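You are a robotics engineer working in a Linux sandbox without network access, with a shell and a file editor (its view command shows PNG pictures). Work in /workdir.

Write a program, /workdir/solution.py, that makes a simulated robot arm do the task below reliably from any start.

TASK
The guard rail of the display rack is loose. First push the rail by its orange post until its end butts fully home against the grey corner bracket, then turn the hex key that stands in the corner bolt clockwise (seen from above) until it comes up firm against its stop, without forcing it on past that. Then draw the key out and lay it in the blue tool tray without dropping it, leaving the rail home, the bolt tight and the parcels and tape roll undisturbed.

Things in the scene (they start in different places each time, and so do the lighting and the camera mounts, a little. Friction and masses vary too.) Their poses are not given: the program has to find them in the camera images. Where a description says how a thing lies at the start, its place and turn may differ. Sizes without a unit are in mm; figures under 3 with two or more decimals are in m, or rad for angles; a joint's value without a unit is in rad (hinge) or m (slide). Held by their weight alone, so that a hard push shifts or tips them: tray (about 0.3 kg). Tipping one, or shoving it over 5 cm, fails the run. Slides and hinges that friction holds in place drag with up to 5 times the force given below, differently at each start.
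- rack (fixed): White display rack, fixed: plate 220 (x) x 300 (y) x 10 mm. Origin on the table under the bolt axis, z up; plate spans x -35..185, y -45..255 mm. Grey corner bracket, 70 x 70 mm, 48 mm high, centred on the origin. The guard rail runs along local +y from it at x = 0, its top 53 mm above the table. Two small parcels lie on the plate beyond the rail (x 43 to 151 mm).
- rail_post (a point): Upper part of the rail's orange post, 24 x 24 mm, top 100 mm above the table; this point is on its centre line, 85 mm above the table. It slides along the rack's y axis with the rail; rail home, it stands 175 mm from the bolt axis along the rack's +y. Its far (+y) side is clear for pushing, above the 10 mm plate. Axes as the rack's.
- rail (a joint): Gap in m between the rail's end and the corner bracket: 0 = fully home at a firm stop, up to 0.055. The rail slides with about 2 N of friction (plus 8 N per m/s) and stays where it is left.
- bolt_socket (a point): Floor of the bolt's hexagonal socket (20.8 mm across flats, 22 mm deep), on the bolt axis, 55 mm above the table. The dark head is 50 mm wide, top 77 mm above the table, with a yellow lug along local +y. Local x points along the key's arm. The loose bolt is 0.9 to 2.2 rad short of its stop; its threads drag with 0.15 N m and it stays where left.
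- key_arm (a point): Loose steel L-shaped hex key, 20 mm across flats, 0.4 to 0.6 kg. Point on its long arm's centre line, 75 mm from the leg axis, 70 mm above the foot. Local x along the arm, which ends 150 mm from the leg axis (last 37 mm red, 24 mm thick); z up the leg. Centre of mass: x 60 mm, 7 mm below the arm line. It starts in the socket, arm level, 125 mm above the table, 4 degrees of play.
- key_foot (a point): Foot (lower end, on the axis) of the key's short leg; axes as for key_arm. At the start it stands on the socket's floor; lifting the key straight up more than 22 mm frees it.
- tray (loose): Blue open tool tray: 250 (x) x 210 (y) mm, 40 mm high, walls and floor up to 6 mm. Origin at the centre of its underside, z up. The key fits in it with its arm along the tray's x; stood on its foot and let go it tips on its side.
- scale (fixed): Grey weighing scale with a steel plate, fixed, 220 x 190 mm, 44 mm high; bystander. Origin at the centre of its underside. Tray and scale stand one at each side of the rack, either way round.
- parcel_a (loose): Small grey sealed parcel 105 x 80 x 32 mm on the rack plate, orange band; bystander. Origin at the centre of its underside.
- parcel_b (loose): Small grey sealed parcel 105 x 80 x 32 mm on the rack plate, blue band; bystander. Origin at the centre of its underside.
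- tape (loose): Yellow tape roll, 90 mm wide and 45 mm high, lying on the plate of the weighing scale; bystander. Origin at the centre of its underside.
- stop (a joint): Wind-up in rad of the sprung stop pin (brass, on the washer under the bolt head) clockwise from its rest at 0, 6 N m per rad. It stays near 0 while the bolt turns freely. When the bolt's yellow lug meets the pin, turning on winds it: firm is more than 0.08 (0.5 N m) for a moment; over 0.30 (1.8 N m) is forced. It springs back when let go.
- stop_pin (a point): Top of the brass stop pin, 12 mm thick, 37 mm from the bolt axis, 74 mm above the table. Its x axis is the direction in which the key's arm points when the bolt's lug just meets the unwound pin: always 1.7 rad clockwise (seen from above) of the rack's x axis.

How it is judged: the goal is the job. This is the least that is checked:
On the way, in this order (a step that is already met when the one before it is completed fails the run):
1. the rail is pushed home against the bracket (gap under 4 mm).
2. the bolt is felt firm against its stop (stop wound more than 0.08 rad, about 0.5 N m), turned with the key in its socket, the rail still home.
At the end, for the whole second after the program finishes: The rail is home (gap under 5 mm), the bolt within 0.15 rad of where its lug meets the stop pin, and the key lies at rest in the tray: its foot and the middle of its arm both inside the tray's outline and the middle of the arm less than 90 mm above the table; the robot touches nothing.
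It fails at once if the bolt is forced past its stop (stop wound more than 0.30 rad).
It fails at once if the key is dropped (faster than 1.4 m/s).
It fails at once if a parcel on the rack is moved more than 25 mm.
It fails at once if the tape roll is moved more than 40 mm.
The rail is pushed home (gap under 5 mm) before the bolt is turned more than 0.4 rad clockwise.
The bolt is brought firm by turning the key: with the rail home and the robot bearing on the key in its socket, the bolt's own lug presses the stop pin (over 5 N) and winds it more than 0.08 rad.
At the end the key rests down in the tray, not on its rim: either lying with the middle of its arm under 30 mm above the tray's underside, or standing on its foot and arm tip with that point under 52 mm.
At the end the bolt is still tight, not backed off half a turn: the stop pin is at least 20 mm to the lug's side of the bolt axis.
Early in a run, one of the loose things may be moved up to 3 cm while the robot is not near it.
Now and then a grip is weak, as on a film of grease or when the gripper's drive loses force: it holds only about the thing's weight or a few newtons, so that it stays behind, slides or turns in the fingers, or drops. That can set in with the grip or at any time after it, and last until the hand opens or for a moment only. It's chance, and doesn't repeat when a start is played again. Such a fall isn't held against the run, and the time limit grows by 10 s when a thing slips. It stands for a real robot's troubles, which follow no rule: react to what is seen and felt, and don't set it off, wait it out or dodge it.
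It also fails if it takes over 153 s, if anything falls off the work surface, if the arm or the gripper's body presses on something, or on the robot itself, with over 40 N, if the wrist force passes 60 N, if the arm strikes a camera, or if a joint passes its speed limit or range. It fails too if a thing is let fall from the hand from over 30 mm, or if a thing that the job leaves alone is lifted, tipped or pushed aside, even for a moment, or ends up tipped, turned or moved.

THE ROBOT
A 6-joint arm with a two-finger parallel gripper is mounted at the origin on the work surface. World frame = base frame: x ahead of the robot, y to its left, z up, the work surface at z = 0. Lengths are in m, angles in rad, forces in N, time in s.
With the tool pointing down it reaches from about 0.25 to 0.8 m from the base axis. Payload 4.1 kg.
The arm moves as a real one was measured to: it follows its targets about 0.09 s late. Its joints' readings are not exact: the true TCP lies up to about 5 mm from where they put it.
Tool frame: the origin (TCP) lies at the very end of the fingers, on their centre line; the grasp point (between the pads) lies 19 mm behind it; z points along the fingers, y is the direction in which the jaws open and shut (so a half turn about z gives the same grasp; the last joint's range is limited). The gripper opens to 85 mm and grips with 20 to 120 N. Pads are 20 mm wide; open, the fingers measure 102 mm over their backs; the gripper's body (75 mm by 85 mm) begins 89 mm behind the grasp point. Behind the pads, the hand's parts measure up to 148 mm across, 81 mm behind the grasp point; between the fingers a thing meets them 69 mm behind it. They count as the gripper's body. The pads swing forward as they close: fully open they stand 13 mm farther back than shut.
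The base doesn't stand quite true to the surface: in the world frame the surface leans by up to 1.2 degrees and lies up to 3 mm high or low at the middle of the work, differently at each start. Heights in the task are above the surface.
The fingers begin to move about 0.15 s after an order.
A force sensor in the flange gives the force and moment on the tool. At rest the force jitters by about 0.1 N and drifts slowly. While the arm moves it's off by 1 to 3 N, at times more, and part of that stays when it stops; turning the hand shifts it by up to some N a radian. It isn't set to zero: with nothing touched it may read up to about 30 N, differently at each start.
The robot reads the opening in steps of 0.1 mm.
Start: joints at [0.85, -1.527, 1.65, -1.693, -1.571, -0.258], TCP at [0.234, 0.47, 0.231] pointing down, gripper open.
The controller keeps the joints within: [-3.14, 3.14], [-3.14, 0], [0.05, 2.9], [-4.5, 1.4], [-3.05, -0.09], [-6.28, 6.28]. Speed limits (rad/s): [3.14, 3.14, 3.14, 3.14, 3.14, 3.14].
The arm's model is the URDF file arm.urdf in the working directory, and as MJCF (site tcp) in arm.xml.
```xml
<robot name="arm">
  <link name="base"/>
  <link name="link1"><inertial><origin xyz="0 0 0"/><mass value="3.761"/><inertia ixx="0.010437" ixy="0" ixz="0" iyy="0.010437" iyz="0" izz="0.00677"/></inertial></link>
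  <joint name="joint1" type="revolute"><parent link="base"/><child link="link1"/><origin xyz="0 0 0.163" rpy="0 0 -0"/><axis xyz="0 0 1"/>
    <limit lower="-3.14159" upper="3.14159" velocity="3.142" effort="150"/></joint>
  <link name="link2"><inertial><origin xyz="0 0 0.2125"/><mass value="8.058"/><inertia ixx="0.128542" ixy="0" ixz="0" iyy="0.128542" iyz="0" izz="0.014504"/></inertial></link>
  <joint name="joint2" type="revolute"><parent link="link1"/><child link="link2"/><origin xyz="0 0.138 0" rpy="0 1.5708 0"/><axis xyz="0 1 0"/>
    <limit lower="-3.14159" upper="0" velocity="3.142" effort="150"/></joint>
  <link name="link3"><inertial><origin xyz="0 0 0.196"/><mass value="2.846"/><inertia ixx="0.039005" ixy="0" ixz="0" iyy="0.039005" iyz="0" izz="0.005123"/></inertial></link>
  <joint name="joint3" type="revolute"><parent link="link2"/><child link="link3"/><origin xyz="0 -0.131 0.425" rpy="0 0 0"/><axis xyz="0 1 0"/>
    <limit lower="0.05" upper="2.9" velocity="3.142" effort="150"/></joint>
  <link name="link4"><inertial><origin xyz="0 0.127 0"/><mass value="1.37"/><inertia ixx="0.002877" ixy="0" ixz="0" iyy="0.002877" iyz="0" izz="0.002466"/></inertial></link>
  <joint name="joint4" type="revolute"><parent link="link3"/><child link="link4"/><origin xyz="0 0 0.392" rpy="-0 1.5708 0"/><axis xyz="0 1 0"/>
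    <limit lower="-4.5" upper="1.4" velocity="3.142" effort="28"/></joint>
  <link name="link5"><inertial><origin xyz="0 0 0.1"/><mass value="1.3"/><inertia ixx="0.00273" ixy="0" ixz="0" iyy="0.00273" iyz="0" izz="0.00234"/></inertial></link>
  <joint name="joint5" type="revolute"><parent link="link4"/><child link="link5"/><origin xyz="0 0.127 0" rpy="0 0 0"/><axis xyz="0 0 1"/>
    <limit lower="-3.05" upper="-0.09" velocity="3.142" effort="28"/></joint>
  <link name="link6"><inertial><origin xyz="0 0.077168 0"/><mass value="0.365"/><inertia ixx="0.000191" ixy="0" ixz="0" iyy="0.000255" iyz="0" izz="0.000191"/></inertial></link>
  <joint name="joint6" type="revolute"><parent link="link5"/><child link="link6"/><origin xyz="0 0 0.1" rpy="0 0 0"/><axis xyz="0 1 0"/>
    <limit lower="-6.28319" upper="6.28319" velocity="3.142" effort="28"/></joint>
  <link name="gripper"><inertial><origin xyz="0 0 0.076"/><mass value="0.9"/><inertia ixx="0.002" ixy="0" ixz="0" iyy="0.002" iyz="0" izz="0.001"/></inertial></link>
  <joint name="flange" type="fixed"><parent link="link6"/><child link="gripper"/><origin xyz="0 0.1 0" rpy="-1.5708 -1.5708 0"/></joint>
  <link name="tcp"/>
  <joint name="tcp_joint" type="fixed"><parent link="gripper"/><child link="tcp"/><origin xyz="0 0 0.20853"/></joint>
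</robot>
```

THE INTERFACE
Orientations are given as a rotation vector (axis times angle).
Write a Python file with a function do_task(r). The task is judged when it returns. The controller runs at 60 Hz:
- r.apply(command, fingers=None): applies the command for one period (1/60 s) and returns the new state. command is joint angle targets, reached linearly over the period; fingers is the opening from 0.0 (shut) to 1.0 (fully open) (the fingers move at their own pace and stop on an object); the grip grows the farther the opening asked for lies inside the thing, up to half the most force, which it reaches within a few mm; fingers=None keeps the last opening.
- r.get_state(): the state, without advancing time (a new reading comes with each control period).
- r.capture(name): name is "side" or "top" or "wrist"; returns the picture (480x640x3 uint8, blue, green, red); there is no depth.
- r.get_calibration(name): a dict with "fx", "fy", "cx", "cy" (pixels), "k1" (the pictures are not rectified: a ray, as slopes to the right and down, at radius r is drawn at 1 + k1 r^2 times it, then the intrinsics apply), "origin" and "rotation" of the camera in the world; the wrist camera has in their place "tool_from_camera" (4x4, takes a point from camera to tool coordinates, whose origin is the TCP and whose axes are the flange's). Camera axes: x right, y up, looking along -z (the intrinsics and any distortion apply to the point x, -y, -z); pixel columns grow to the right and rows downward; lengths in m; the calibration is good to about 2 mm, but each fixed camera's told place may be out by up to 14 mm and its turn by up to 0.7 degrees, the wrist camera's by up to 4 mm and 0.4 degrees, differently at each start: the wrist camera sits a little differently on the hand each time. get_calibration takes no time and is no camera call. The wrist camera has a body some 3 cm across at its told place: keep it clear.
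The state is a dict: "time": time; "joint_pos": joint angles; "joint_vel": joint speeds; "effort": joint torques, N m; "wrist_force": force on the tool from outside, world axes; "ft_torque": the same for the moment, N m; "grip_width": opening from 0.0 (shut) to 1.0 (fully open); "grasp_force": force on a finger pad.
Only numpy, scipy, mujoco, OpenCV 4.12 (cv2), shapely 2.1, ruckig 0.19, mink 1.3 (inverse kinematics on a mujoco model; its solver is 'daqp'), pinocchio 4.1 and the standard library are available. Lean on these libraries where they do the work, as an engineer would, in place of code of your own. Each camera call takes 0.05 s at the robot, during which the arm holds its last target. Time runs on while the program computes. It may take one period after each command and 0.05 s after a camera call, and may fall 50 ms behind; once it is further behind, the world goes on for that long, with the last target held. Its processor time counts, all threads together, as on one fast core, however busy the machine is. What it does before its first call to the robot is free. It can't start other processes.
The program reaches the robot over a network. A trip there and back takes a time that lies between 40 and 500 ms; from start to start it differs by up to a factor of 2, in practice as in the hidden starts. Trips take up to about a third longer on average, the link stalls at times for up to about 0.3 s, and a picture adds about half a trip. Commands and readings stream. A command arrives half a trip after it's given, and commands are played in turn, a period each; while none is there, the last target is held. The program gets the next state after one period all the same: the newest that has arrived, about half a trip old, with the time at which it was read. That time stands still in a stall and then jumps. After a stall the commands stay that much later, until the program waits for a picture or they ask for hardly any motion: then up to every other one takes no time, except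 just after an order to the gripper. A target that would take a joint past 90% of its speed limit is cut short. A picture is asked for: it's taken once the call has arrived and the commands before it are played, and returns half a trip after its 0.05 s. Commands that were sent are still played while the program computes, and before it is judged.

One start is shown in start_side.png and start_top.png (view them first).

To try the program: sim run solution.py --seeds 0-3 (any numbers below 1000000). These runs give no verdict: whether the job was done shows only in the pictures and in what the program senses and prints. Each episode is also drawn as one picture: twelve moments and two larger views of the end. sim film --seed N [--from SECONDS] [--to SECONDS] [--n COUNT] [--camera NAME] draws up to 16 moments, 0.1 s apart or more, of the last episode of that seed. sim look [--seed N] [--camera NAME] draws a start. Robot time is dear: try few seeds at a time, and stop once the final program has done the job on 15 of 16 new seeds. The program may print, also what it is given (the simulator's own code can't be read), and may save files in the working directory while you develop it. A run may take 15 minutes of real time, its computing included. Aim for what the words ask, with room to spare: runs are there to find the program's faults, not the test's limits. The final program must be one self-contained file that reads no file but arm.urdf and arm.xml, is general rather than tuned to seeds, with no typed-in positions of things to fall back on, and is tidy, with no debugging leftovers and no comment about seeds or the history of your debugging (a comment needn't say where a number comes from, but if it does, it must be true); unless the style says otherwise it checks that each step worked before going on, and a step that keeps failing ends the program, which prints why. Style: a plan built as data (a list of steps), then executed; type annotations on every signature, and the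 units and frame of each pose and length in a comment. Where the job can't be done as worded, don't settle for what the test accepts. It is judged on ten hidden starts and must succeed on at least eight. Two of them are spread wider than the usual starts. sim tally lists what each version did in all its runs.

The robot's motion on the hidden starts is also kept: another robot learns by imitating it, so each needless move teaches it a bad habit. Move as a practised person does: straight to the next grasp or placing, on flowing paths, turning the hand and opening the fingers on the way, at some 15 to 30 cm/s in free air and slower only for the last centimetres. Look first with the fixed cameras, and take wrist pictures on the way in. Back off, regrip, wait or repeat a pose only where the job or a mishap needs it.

```bash
cd /workdir; ls -la; cat arm.xml; sim --help; nproc; python -V
```

View /workdir/start_side.png

View /workdir/start_top.png

```text
total 796
drwxr-xr-x  3 agent agent   4096 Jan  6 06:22 .
drwxr-xr-x 23 root  root    4096 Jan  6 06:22 ..
-rw-r--r--  1 agent agent   2854 Jan  1  1970 arm.urdf
-rw-r--r--  1 agent agent   1909 Jan  1  1970 arm.xml
drwxr-xr-x  2 agent agent   4096 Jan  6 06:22 pics
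-rw-r--r--  1 agent agent 411655 Jan  1  1970 start_side.png
-rw-r--r--  1 agent agent 380350 Jan  1  1970 start_top.png
<mujoco model="arm">
  <compiler angle="radian" eulerseq="XYZ"/>
  <worldbody>
    <body name="link1" pos="0 0 0.163" euler="0 0 -0">
      <joint name="joint1" axis="0 0 1" range="-3.14159 3.14159" armature="2.92"/>
      <inertial pos="0 0 0" mass="3.761" fullinertia="0.010437 0.010437 0.00677 0 0 0"/>
      <body name="link2" pos="0 0.138 0" euler="0 1.5708 0">
        <joint name="joint2" axis="0 1 0" range="-3.14159 0" armature="2.92"/>
        <inertial pos="0 0 0.2125" mass="8.058" fullinertia="0.128542 0.128542 0.014504 0 0 0"/>
        <body name="link3" pos="0 -0.131 0.425" euler="0 0 0">
          <joint name="joint3" axis="0 1 0" range="0.05 2.9" armature="2.59"/>
          <inertial pos="0 0 0.196" mass="2.846" fullinertia="0.039005 0.039005 0.005123 0 0 0"/>
          <body name="link4" pos="0 0 0.392" euler="-0 1.5708 0">
            <joint name="joint4" axis="0 1 0" range="-4.5 1.4" armature="0.303"/>
            <inertial pos="0 0.127 0" mass="1.37" fullinertia="0.002877 0.002877 0.002466 0 0 0"/>
            <body name="link5" pos="0 0.127 0" euler="0 0 0">
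              <joint name="joint5" axis="0 0 1" range="-3.05 -0.09" armature="0.298"/>
              <inertial pos="0 0 0.1" mass="1.3" fullinertia="0.00273 0.00273 0.00234 0 0 0"/>
              <body name="link6" pos="0 0 0.1" euler="0 0 0">
                <joint name="joint6" axis="0 1 0" range="-6.28319 6.28319" armature="0.292"/>
                <inertial pos="0 0.077168 0" mass="0.365" fullinertia="0.000191 0.000255 0.000191 0 0 0"/>
                <body name="gripper" pos="0 0.1 0" euler="-1.5708 -1.5708 0">
                  <inertial pos="0 0 0.076" mass="0.9" diaginertia="0.002 0.002 0.001"/>
                  <site name="tcp" pos="0 0 0.20853"/>
                </body>
              </body>
            </body>
          </body>
        </body>
      </body>
    </body>
  </worldbody>
</mujoco>usage: sim [-h] {run,look,film,tally} ...

positional arguments:
  {run,look,film,tally}

options:
  -h, --help            show this help message and exit
4
Python 3.13.15
```

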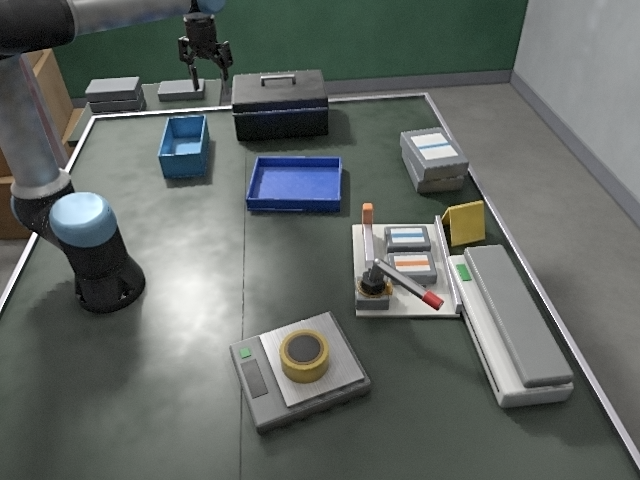

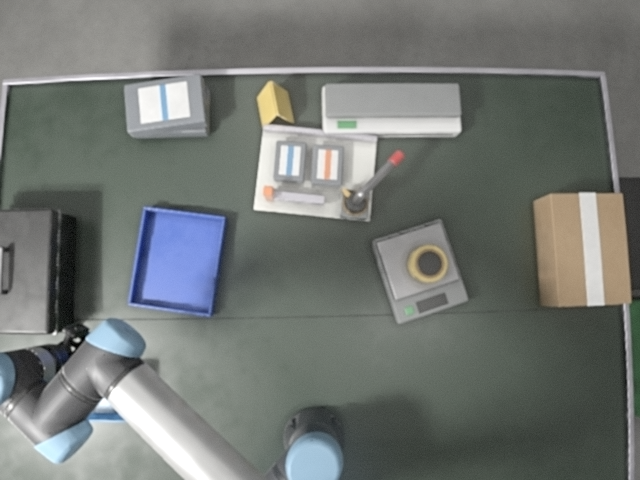

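```bash
cd /workdir; for c in run look film tally; do sim $c --help; done; ls pics; sim look --seed 1; sim look --seed 1 --camera wrist; ls pics
```

```text
usage: sim run [-h] [--seeds SEEDS] [--film] program

positional arguments:
  program

options:
  -h, --help     show this help message and exit
  --seeds SEEDS
  --film
usage: sim look [-h] [--seed SEED] [--camera CAMERA]

options:
  -h, --help       show this help message and exit
  --seed SEED
  --camera CAMERA
usage: sim film [-h] [--seed SEED] [--from START] [--to STOP] [--n N]
                [--camera CAMERA]

options:
  -h, --help       show this help message and exit
  --seed SEED
  --from START
  --to STOP
  --n N
  --camera CAMERA
usage: sim tally [-h] [program]

positional arguments:
  program

options:
  -h, --help  show this help message and exit
picture: /workdir/pics/look_1.png
picture: /workdir/pics/look_2.png
look_1.png
look_2.png
```

View /workdir/pics/look_1.png

View /workdir/pics/look_2.png

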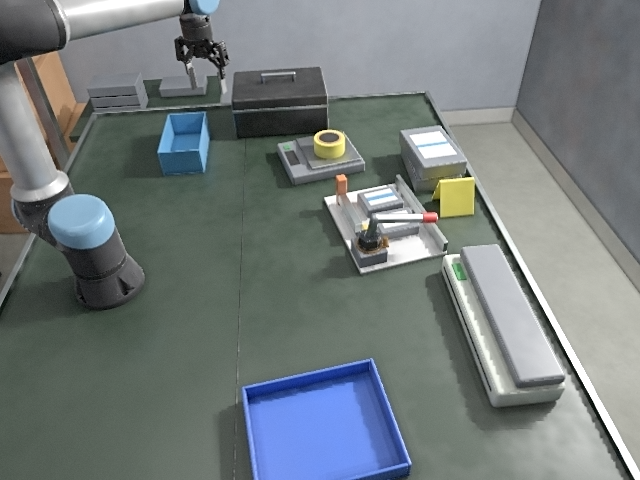

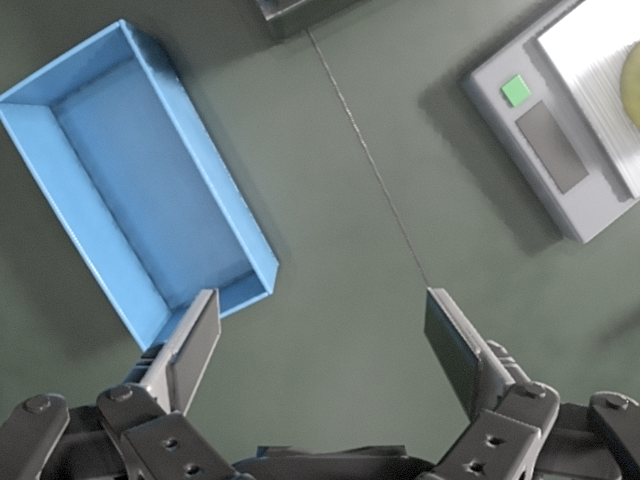

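```bash
cd /workdir; mkdir -p data; cat > probe.py <<'E'
import numpy as np, cv2, pickle, time, os
def do_task(r):
    s=r.get_state()
    d={'state':s}
    for n in ('top','side','wrist'):
        d[n]=r.capture(n); d['c'+n]=r.get_calibration(n)
        print(n, r.get_state()['time'])
    k=len([f for f in os.listdir('/workdir/data') if f.startswith('p')])
    pickle.dump(d,open(f'/workdir/data/p{time.time():.3f}.pkl','wb'))
    print(d['state'],d['ctop'],d['cside'],d['cwrist'])
E
time sim run probe.py --seeds 0-1; ls data pics
```

```text
seed 0: ran (3.06 s)
  peaks (forces smoothed over 0.04 s; joint_speed as a share of its limit): {'wrist_N': 0.02, 'joint_speed': 0.0}
  printed:
    top 0.4167
    side 0.9917
    wrist 1.5667
    {'time': 0.0, 'joint_pos': array([ 0.849888, -1.527108,  1.649616, -1.6932  , -1.5708  , -0.25812 ]), 'joint_vel': array([ 0.00074221, -0.00040651, -0.0010691 , -0.00058157, -0.00119138,
            0.00013033]), 'effort': array([-6.41774585e-02, -2.51122782e+01, -2.29421138e+01, -2.51845824e+00,
           -1.83351291e-02,  4.22640286e-03]), 'wrist_force': array([  4.12238779,   7.54499456, -12.61373758]), 'ft_torque': array([ 0.17456083, -0.22983971, -0.07934538]), 'grasp_force': 0.0, 'grip_width': 1.000526932084309} {'fx': 496.55447269670174, 'fy': 496.55447269670174, 'cx': 315.315950535652, 'cy': 236.50989144315815, 'k1': -0.1140309495446314, 'origin': array([ 0.3605689 , -0.01835939,  1.27732945]), 'rotation': array([ 0.10781902, -0.09353983, -1.58207924])} {'fx': 509.17054834575265, 'fy': 509.17054834575265, 'cx': 326.6233750384591, 'cy': 232.806548652503, 'k1': -0.020286099184192087, 'origin': array([ 0.43924346, -0.87559505,  0.82802284]), 'rotation': array([ 0.87361845, -0.03288967, -0.07233938])} {'fx': 457.2772730634008, 'fy': 457.2772730634008, 'cx': 313.188397138329, 'cy': 237.46783789164635, 'k1': -0.10730401575681982, 'tool_from_camera': array([[-5.64751427e-04,  9.68752032e-01,  2.48030606e-01,
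             7.45148890e-02],
           [ 9.99999446e-01,  7.67328284e-04, -7.20071297e-04,
            -6.58530330e-03],
           [-8.87891431e-04,  2.48030062e-01, -9.68751929e-01,
            -1.88828821e-01],
           [ 0.00000000e+00,  0.00000000e+00,  0.00000000e+00,
             1.00000000e+00]])}
seed 1: ran (3.7 s)
  peaks (forces smoothed over 0.04 s; joint_speed as a share of its limit): {'wrist_N': 0.03, 'joint_speed': 0.0}
  printed:
    top 0.5417
    side 1.3583
    wrist 2.15
    {'time': 0.0, 'joint_pos': array([ 0.8499  , -1.527096,  1.649604, -1.693212, -1.5708  , -0.258096]), 'joint_vel': array([-0.00056301,  0.00020978, -0.0014591 , -0.00069998,  0.00111845,
            0.00155357]), 'effort': array([-4.82504021e-01, -2.43096042e+01, -2.30168771e+01, -2.54997450e+00,
           -1.32583530e-02,  9.84401052e-03]), 'wrist_force': array([ 1.01907782, -7.46253971, -3.25989895]), 'ft_torque': array([-0.06715712,  0.0390529 , -0.0940806 ]), 'grasp_force': 0.0, 'grip_width': 1.000526932084309} {'fx': 496.55447269670174, 'fy': 496.55447269670174, 'cx': 315.315950535652, 'cy': 236.50989144315815, 'k1': -0.1140309495446314, 'origin': array([0.35410893, 0.01086774, 1.29195212]), 'rotation': array([ 0.10036818, -0.09052994, -1.58898643])} {'fx': 509.17054834575265, 'fy': 509.17054834575265, 'cx': 326.6233750384591, 'cy': 232.806548652503, 'k1': -0.020286099184192087, 'origin': array([ 0.45285121, -0.85189266,  0.85215357]), 'rotation': array([ 0.84471383, -0.00524268, -0.11431451])} {'fx': 457.2772730634008, 'fy': 457.2772730634008, 'cx': 313.188397138329, 'cy': 237.46783789164635, 'k1': -0.10730401575681982, 'tool_from_camera': array([[-5.64751427e-04,  9.68752032e-01,  2.48030606e-01,
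             7.45147637e-02],
           [ 9.99999446e-01,  7.67328284e-04, -7.20071297e-04,
            -6.58408434e-03],
           [-8.87891431e-04,  2.48030062e-01, -9.68751929e-01,
            -1.88830718e-01],
           [ 0.00000000e+00,  0.00000000e+00,  0.00000000e+00,
             1.00000000e+00]])}
2 run
data:
p1799216597.170.pkl
p1799216598.266.pkl

pics:
look_1.png
look_2.png

real	0m19.011s
user	0m0.081s
sys	0m0.019s
```

```bash
cd /workdir; sed -i '/print(d\[/d' probe.py; sim run probe.py --seeds 2-17 | grep -v peaks | tr '\n' ' '; i=0; for f in $(ls data/p*.pkl); do mv $f data/s$i.pkl; i=$((i+1)); done
cat > mont.py <<'E'
import pickle,cv2,numpy as np
D=[pickle.load(open(f'data/s{i}.pkl','rb')) for i in range(18)]
for n in ('top','side'):
  for h in (0,1):
    ims=[d[n] for d in D[9*h:9*h+9]]
    cv2.imwrite(f'pics/m_{n}{h}.png',np.vstack([np.hstack(ims[3*k:3*k+3]) for k in range(3)]))
E
python mont.py
```

View /workdir/pics/m_top0.png

View /workdir/pics/m_top1.png

View /workdir/pics/m_side0.png

```text
seed 2: ran (3.71 s)   printed:     top 0.5417     side 1.35     wrist 2.1583 seed 3: ran (3.32 s)   printed:     top 0.4583     side 1.125     wrist 1.8167 seed 4: ran (3.85 s)   printed:     top 0.575     side 1.425     wrist 2.275 seed 5: ran (3.76 s)   printed:     top 0.5667     side 1.3917     wrist 2.175 seed 6: ran (3.02 s)   printed:     top 0.3667     side 0.9083     wrist 1.5417 seed 7: ran (3.28 s)   printed:     top 0.4583     side 1.1167     wrist 1.7583 seed 8: ran (2.99 s)   printed:     top 0.4333     side 0.975     wrist 1.525 seed 9: ran (3.58 s)   printed:     top 0.5333     side 1.325     wrist 2.0583 seed 10: ran (3.59 s)   printed:     top 0.4917     side 1.275     wrist 2.0583 seed 11: ran (3.77 s)   printed:     top 0.5833     side 1.3833     wrist 2.2083 seed 12: ran (3.78 s)   printed:     top 0.55     side 1.3917     wrist 2.2167 seed 13: ran (3.81 s)   printed:     top 0.5917     side 1.4417     wrist 2.2583 seed 14: ran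 (2.92 s)   printed:     top 0.3833     side 0.9167     wrist 1.4583 seed 15: ran (3.75 s)   printed:     top 0.5833     side 1.375     wrist 2.1667 seed 16: ran (3.77 s)   printed:     top 0.575     side 1.3917     wrist 2.2167 seed 17: ran (3.81 s)   printed:     top 0.5667     side 1.4     wrist 2.2583 16 run
```

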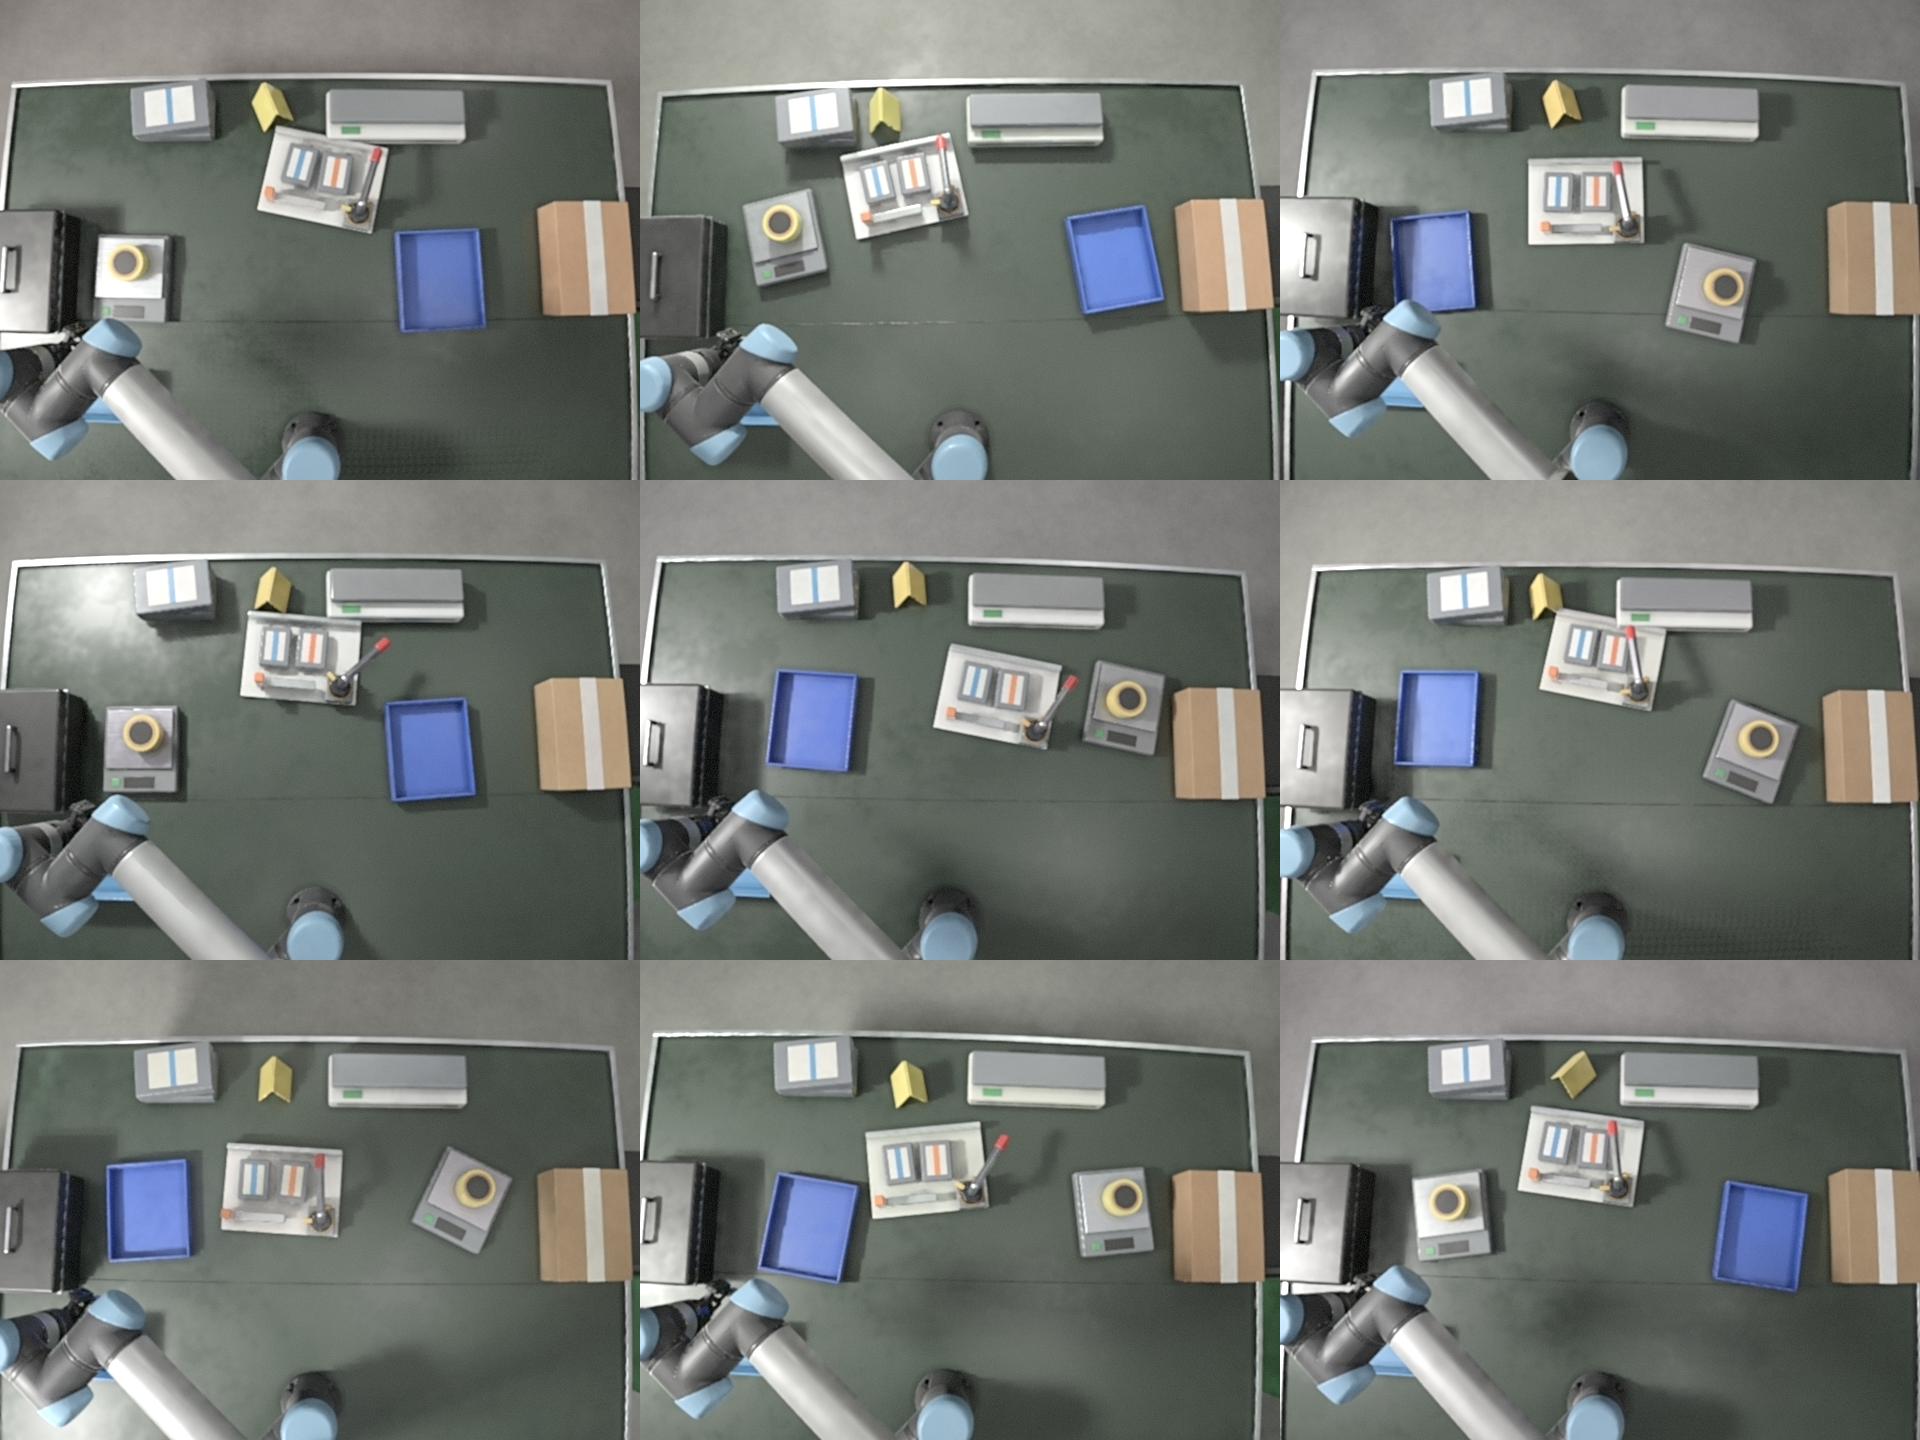

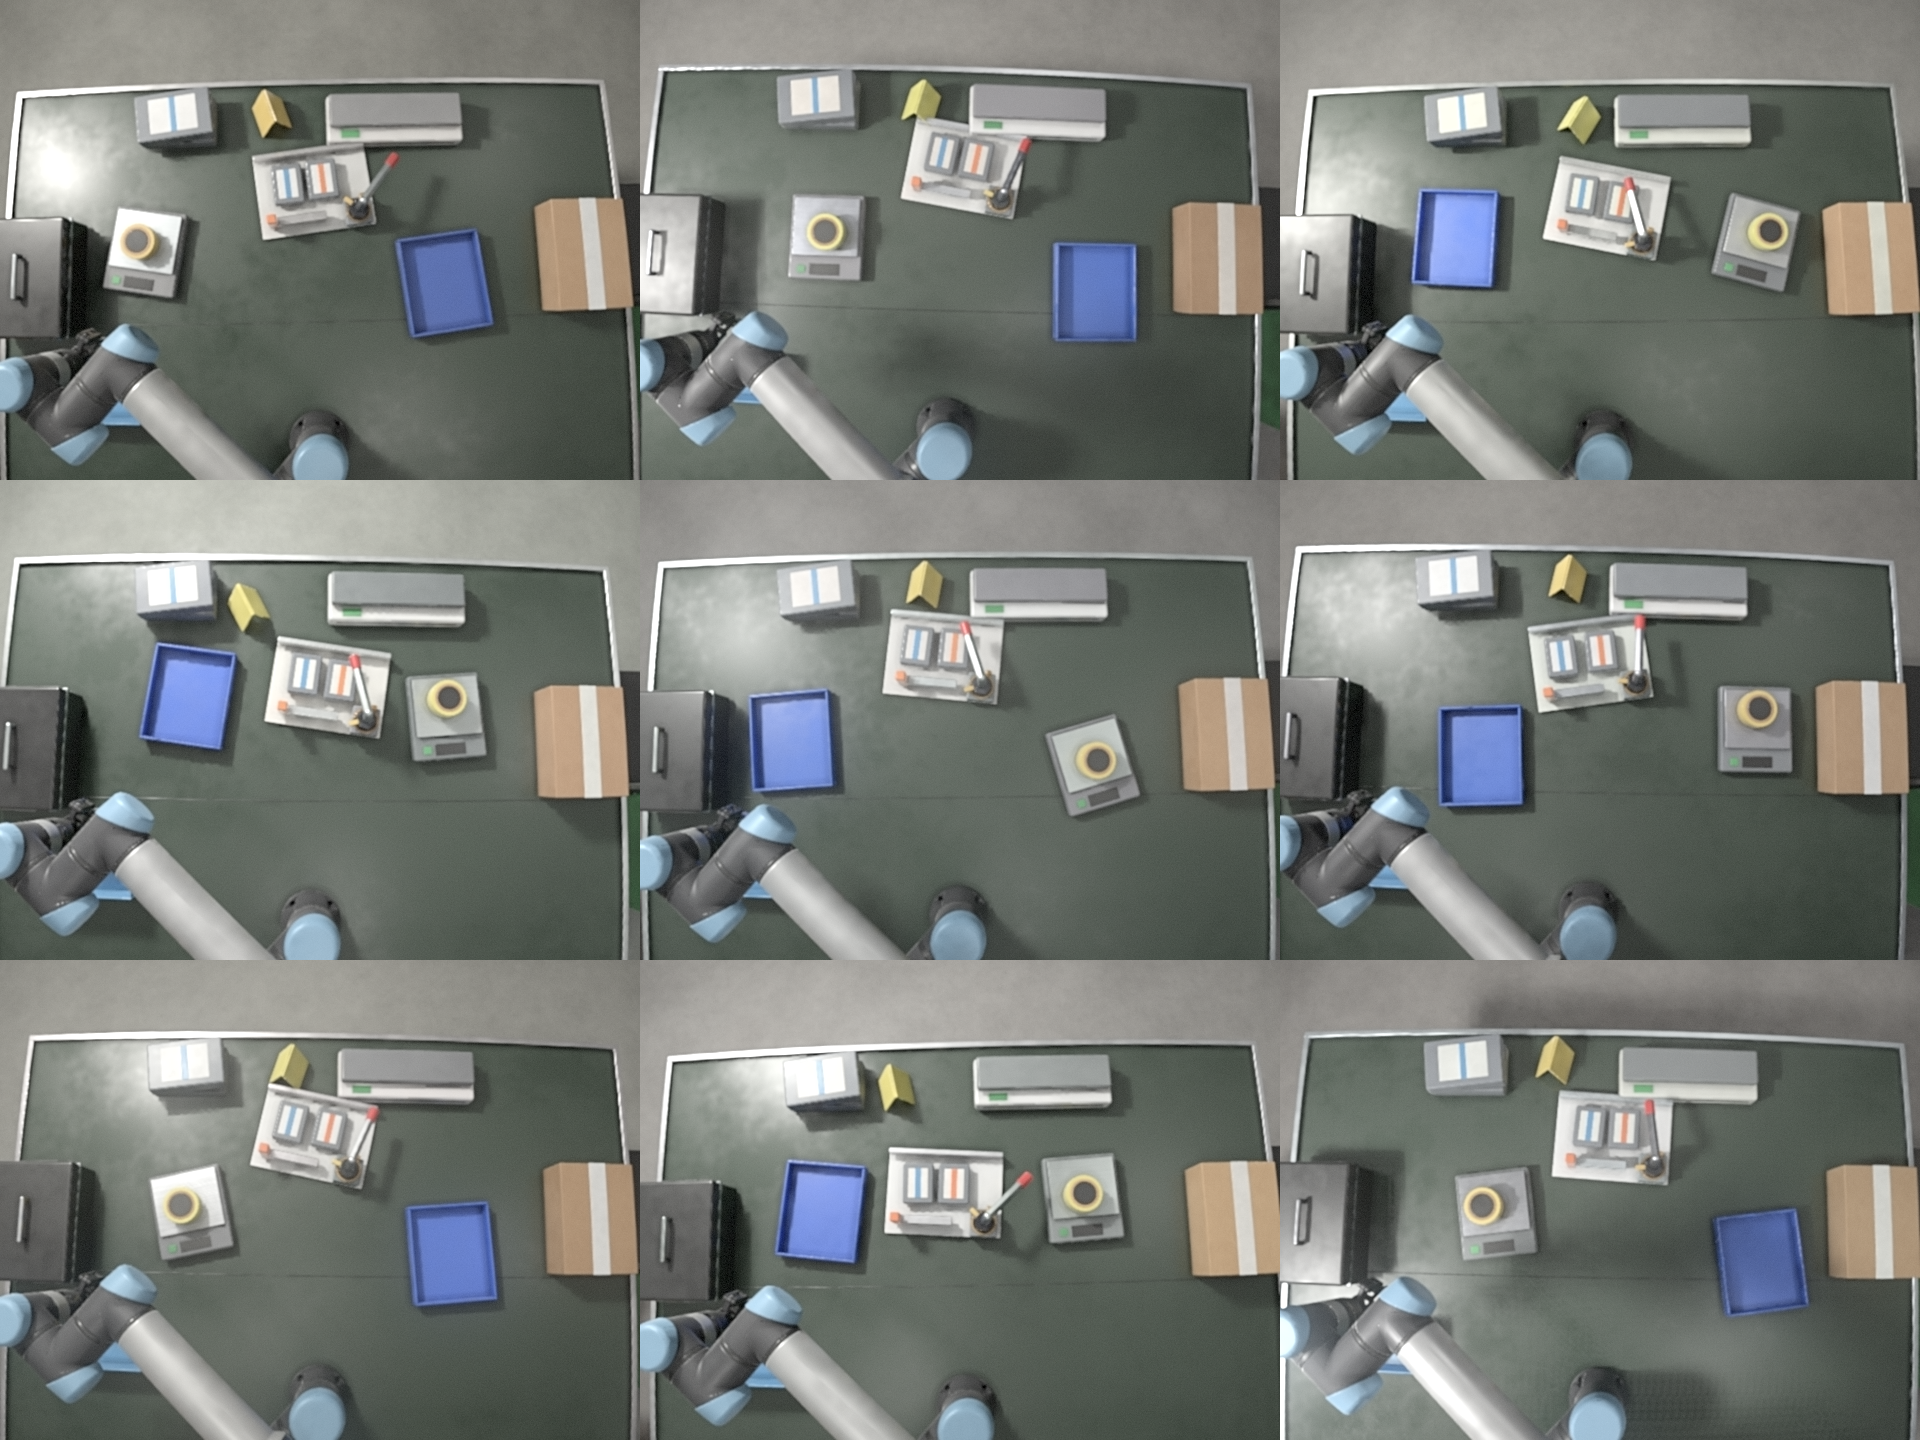

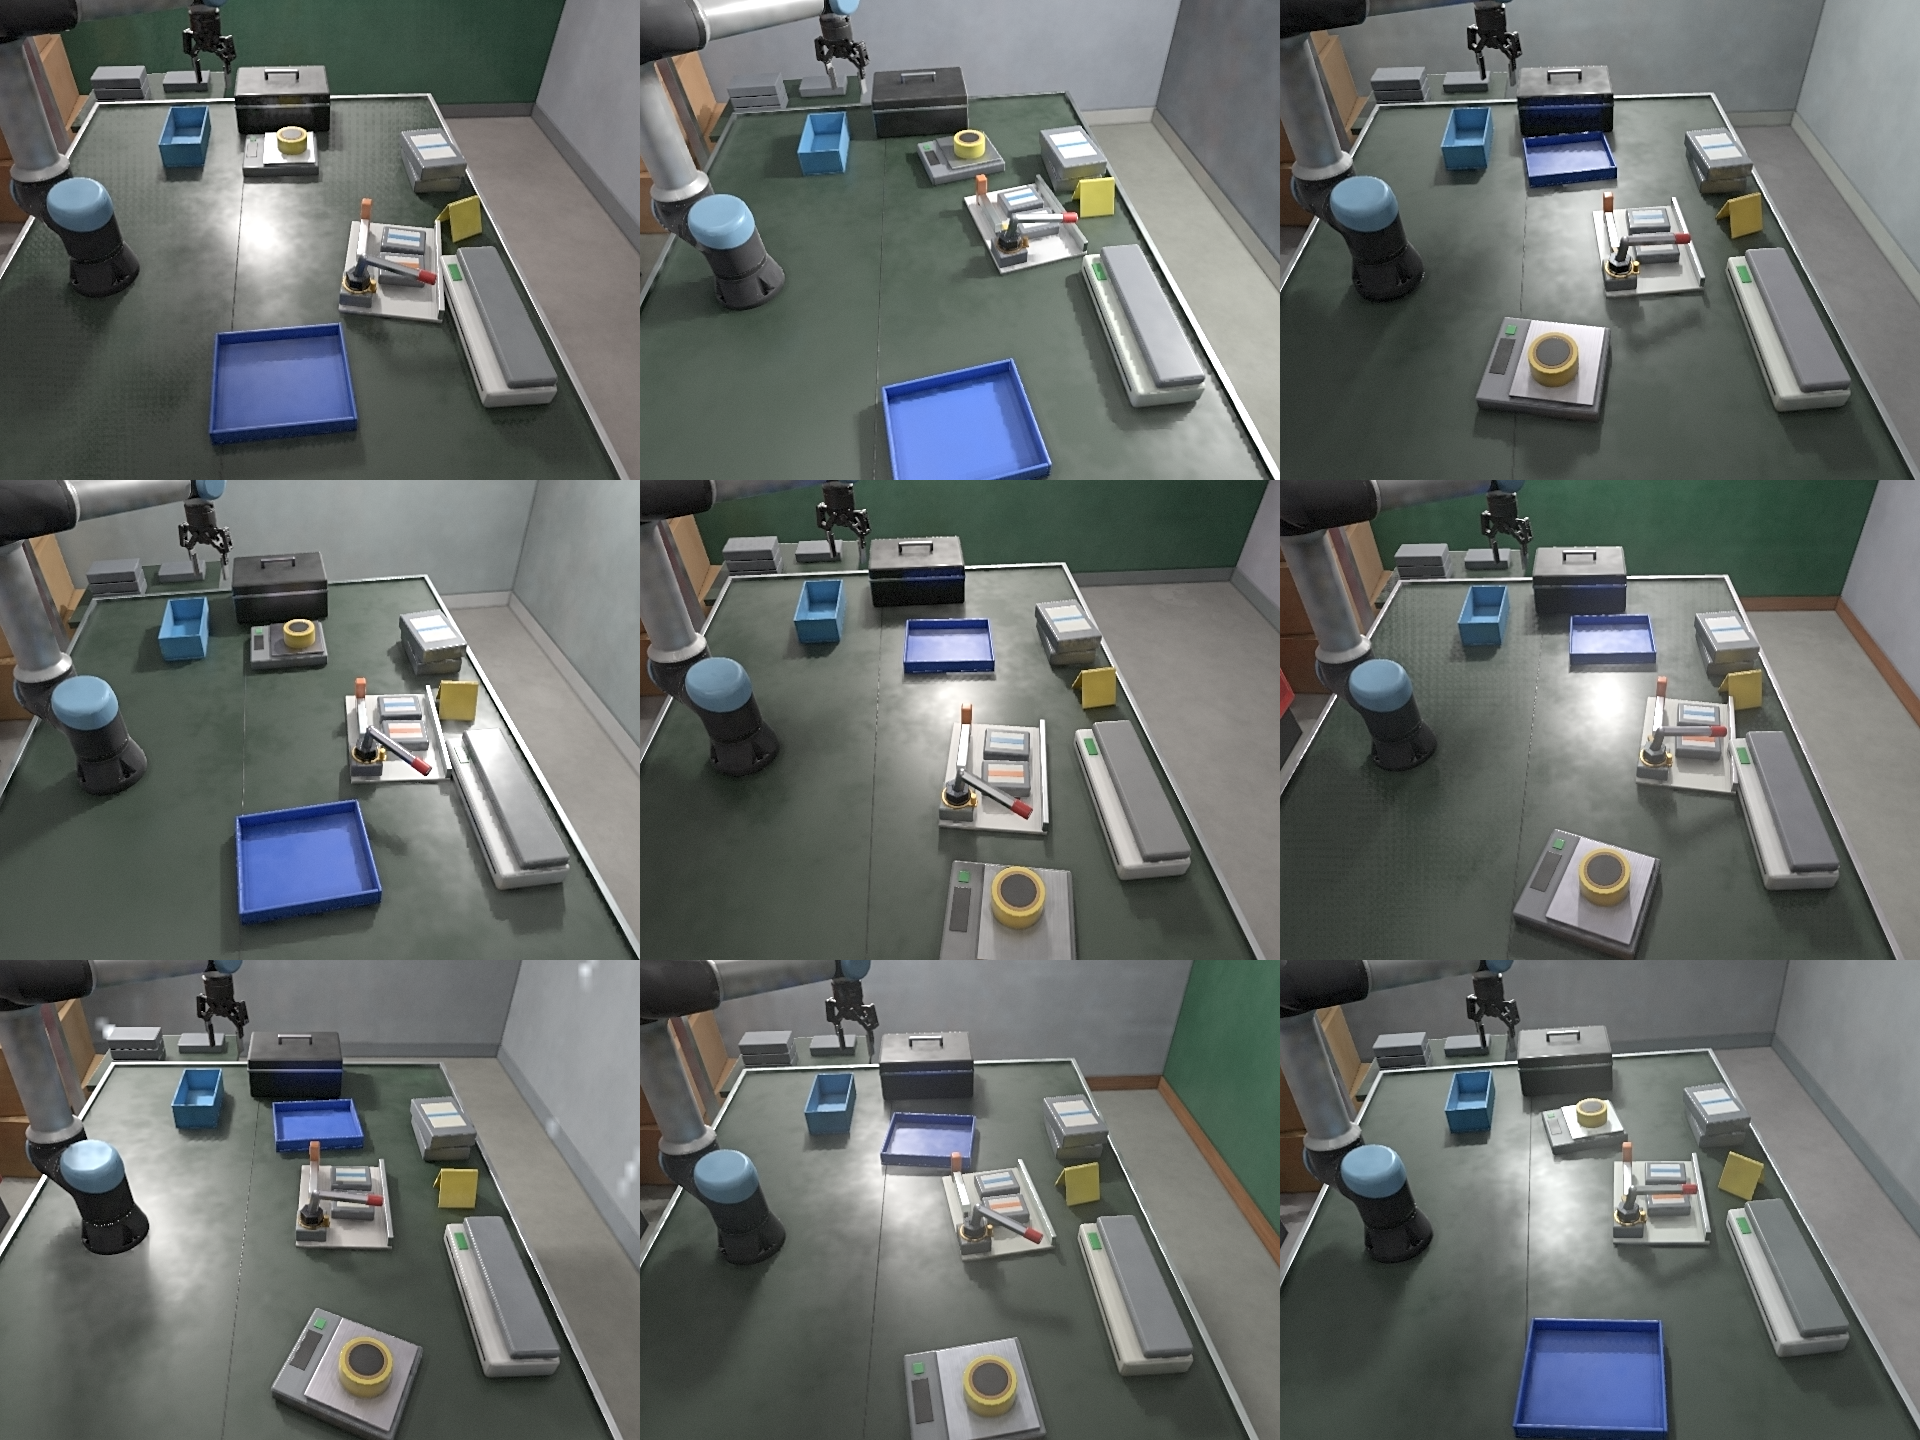

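```bash
cd /workdir; cat > z.py <<'E'
import pickle,cv2,numpy as np,mujoco
D=[pickle.load(open(f'data/s{i}.pkl','rb')) for i in range(18)]
a=cv2.resize(D[3]['side'][180:320,330:470],None,fx=6,fy=6,interpolation=cv2.INTER_CUBIC)
b=cv2.resize(D[9]['top'][120:260,250:410][:,10:150],None,fx=6,fy=6,interpolation=cv2.INTER_CUBIC)
cv2.imwrite('pics/z.png',np.hstack([a,b]))
ims=[d['wrist'][260:440,140:520] for d in D[:16]]
cv2.imwrite('pics/z2.png',np.vstack([np.hstack(ims[4*k:4*k+4]) for k in range(4)]))
m=mujoco.MjModel.from_xml_path('arm.xml');d=mujoco.MjData(m);d.qpos[:]=D[0]['state']['joint_pos'];mujoco.mj_forward(m,d);print(d.site_xpos,d.site_xmat.reshape(3,3))
for x in D: print(x['cwrist']['tool_from_camera'][:3,3],x['cwrist']['fx'],x['ctop']['origin'])
E
python z.py
```

View /workdir/pics/z.png

View /workdir/pics/z2.png

```text
[[0.23438384 0.4697533  0.23114871]] [[ 4.46441574e-01  8.94812783e-01 -6.76656628e-05]
 [ 8.94812779e-01 -4.46441579e-01 -8.79540694e-05]
 [-1.08911191e-04 -2.12817465e-05 -9.99999994e-01]]
[ 0.07451489 -0.0065853  -0.18882882] 457.2772730634008 [ 0.3605689  -0.01835939  1.27732945]
[ 0.07451476 -0.00658408 -0.18883072] 457.2772730634008 [0.35410893 0.01086774 1.29195212]
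[ 0.07451398 -0.00658527 -0.18883011] 457.2772730634008 [ 3.37456710e-01 -1.20407531e-03  1.29760250e+00]
[ 0.07451317 -0.00658558 -0.18883078] 457.2772730634008 [ 0.3473044  -0.00329644  1.2786529 ]
[ 0.07451323 -0.0065847  -0.18883193] 457.2772730634008 [0.34658536 0.0044987  1.30273347]
[ 0.07451544 -0.00658328 -0.18883093] 457.2772730634008 [ 3.50605979e-01 -2.52899349e-04  1.29423802e+00]
[ 0.07451454 -0.00658437 -0.18883062] 457.2772730634008 [ 0.38884638 -0.00980263  1.29161074]
[ 0.07451268 -0.00658474 -0.18883261] 457.2772730634008 [0.37765329 0.01363938 1.29268134]
[ 0.07451494 -0.00658233 -0.18883294] 457.2772730634008 [ 0.31556126 -0.02491539  1.27501228]
[ 0.0745158  -0.00658397 -0.18882947] 457.2772730634008 [0.3697746  0.01988732 1.29915725]
[ 0.07451516 -0.00658474 -0.18882925] 457.2772730634008 [ 0.39201137 -0.01753035  1.30438862]
[ 0.07451389 -0.00658287 -0.18883359] 457.2772730634008 [0.32936748 0.00707316 1.29933672]
[ 0.07451333 -0.00658622 -0.18882963] 457.2772730634008 [0.33539138 0.02674517 1.28239218]
[ 0.0745152  -0.0065838  -0.18883053] 457.2772730634008 [ 3.86206253e-01 -3.28410147e-04  1.30427209e+00]
[ 0.07451458 -0.00658557 -0.18882887] 457.2772730634008 [0.35495065 0.02311743 1.28965073]
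[ 0.07451214 -0.00658568 -0.18883203] 457.2772730634008 [ 0.34404128 -0.01011492  1.29770057]
[ 0.0745133  -0.00658437 -0.1888323 ] 457.2772730634008 [ 0.34589496 -0.00527088  1.29946794]
[ 0.07451274 -0.00658521 -0.18883186] 457.2772730634008 [0.36461441 0.00143639 1.28197743]
```

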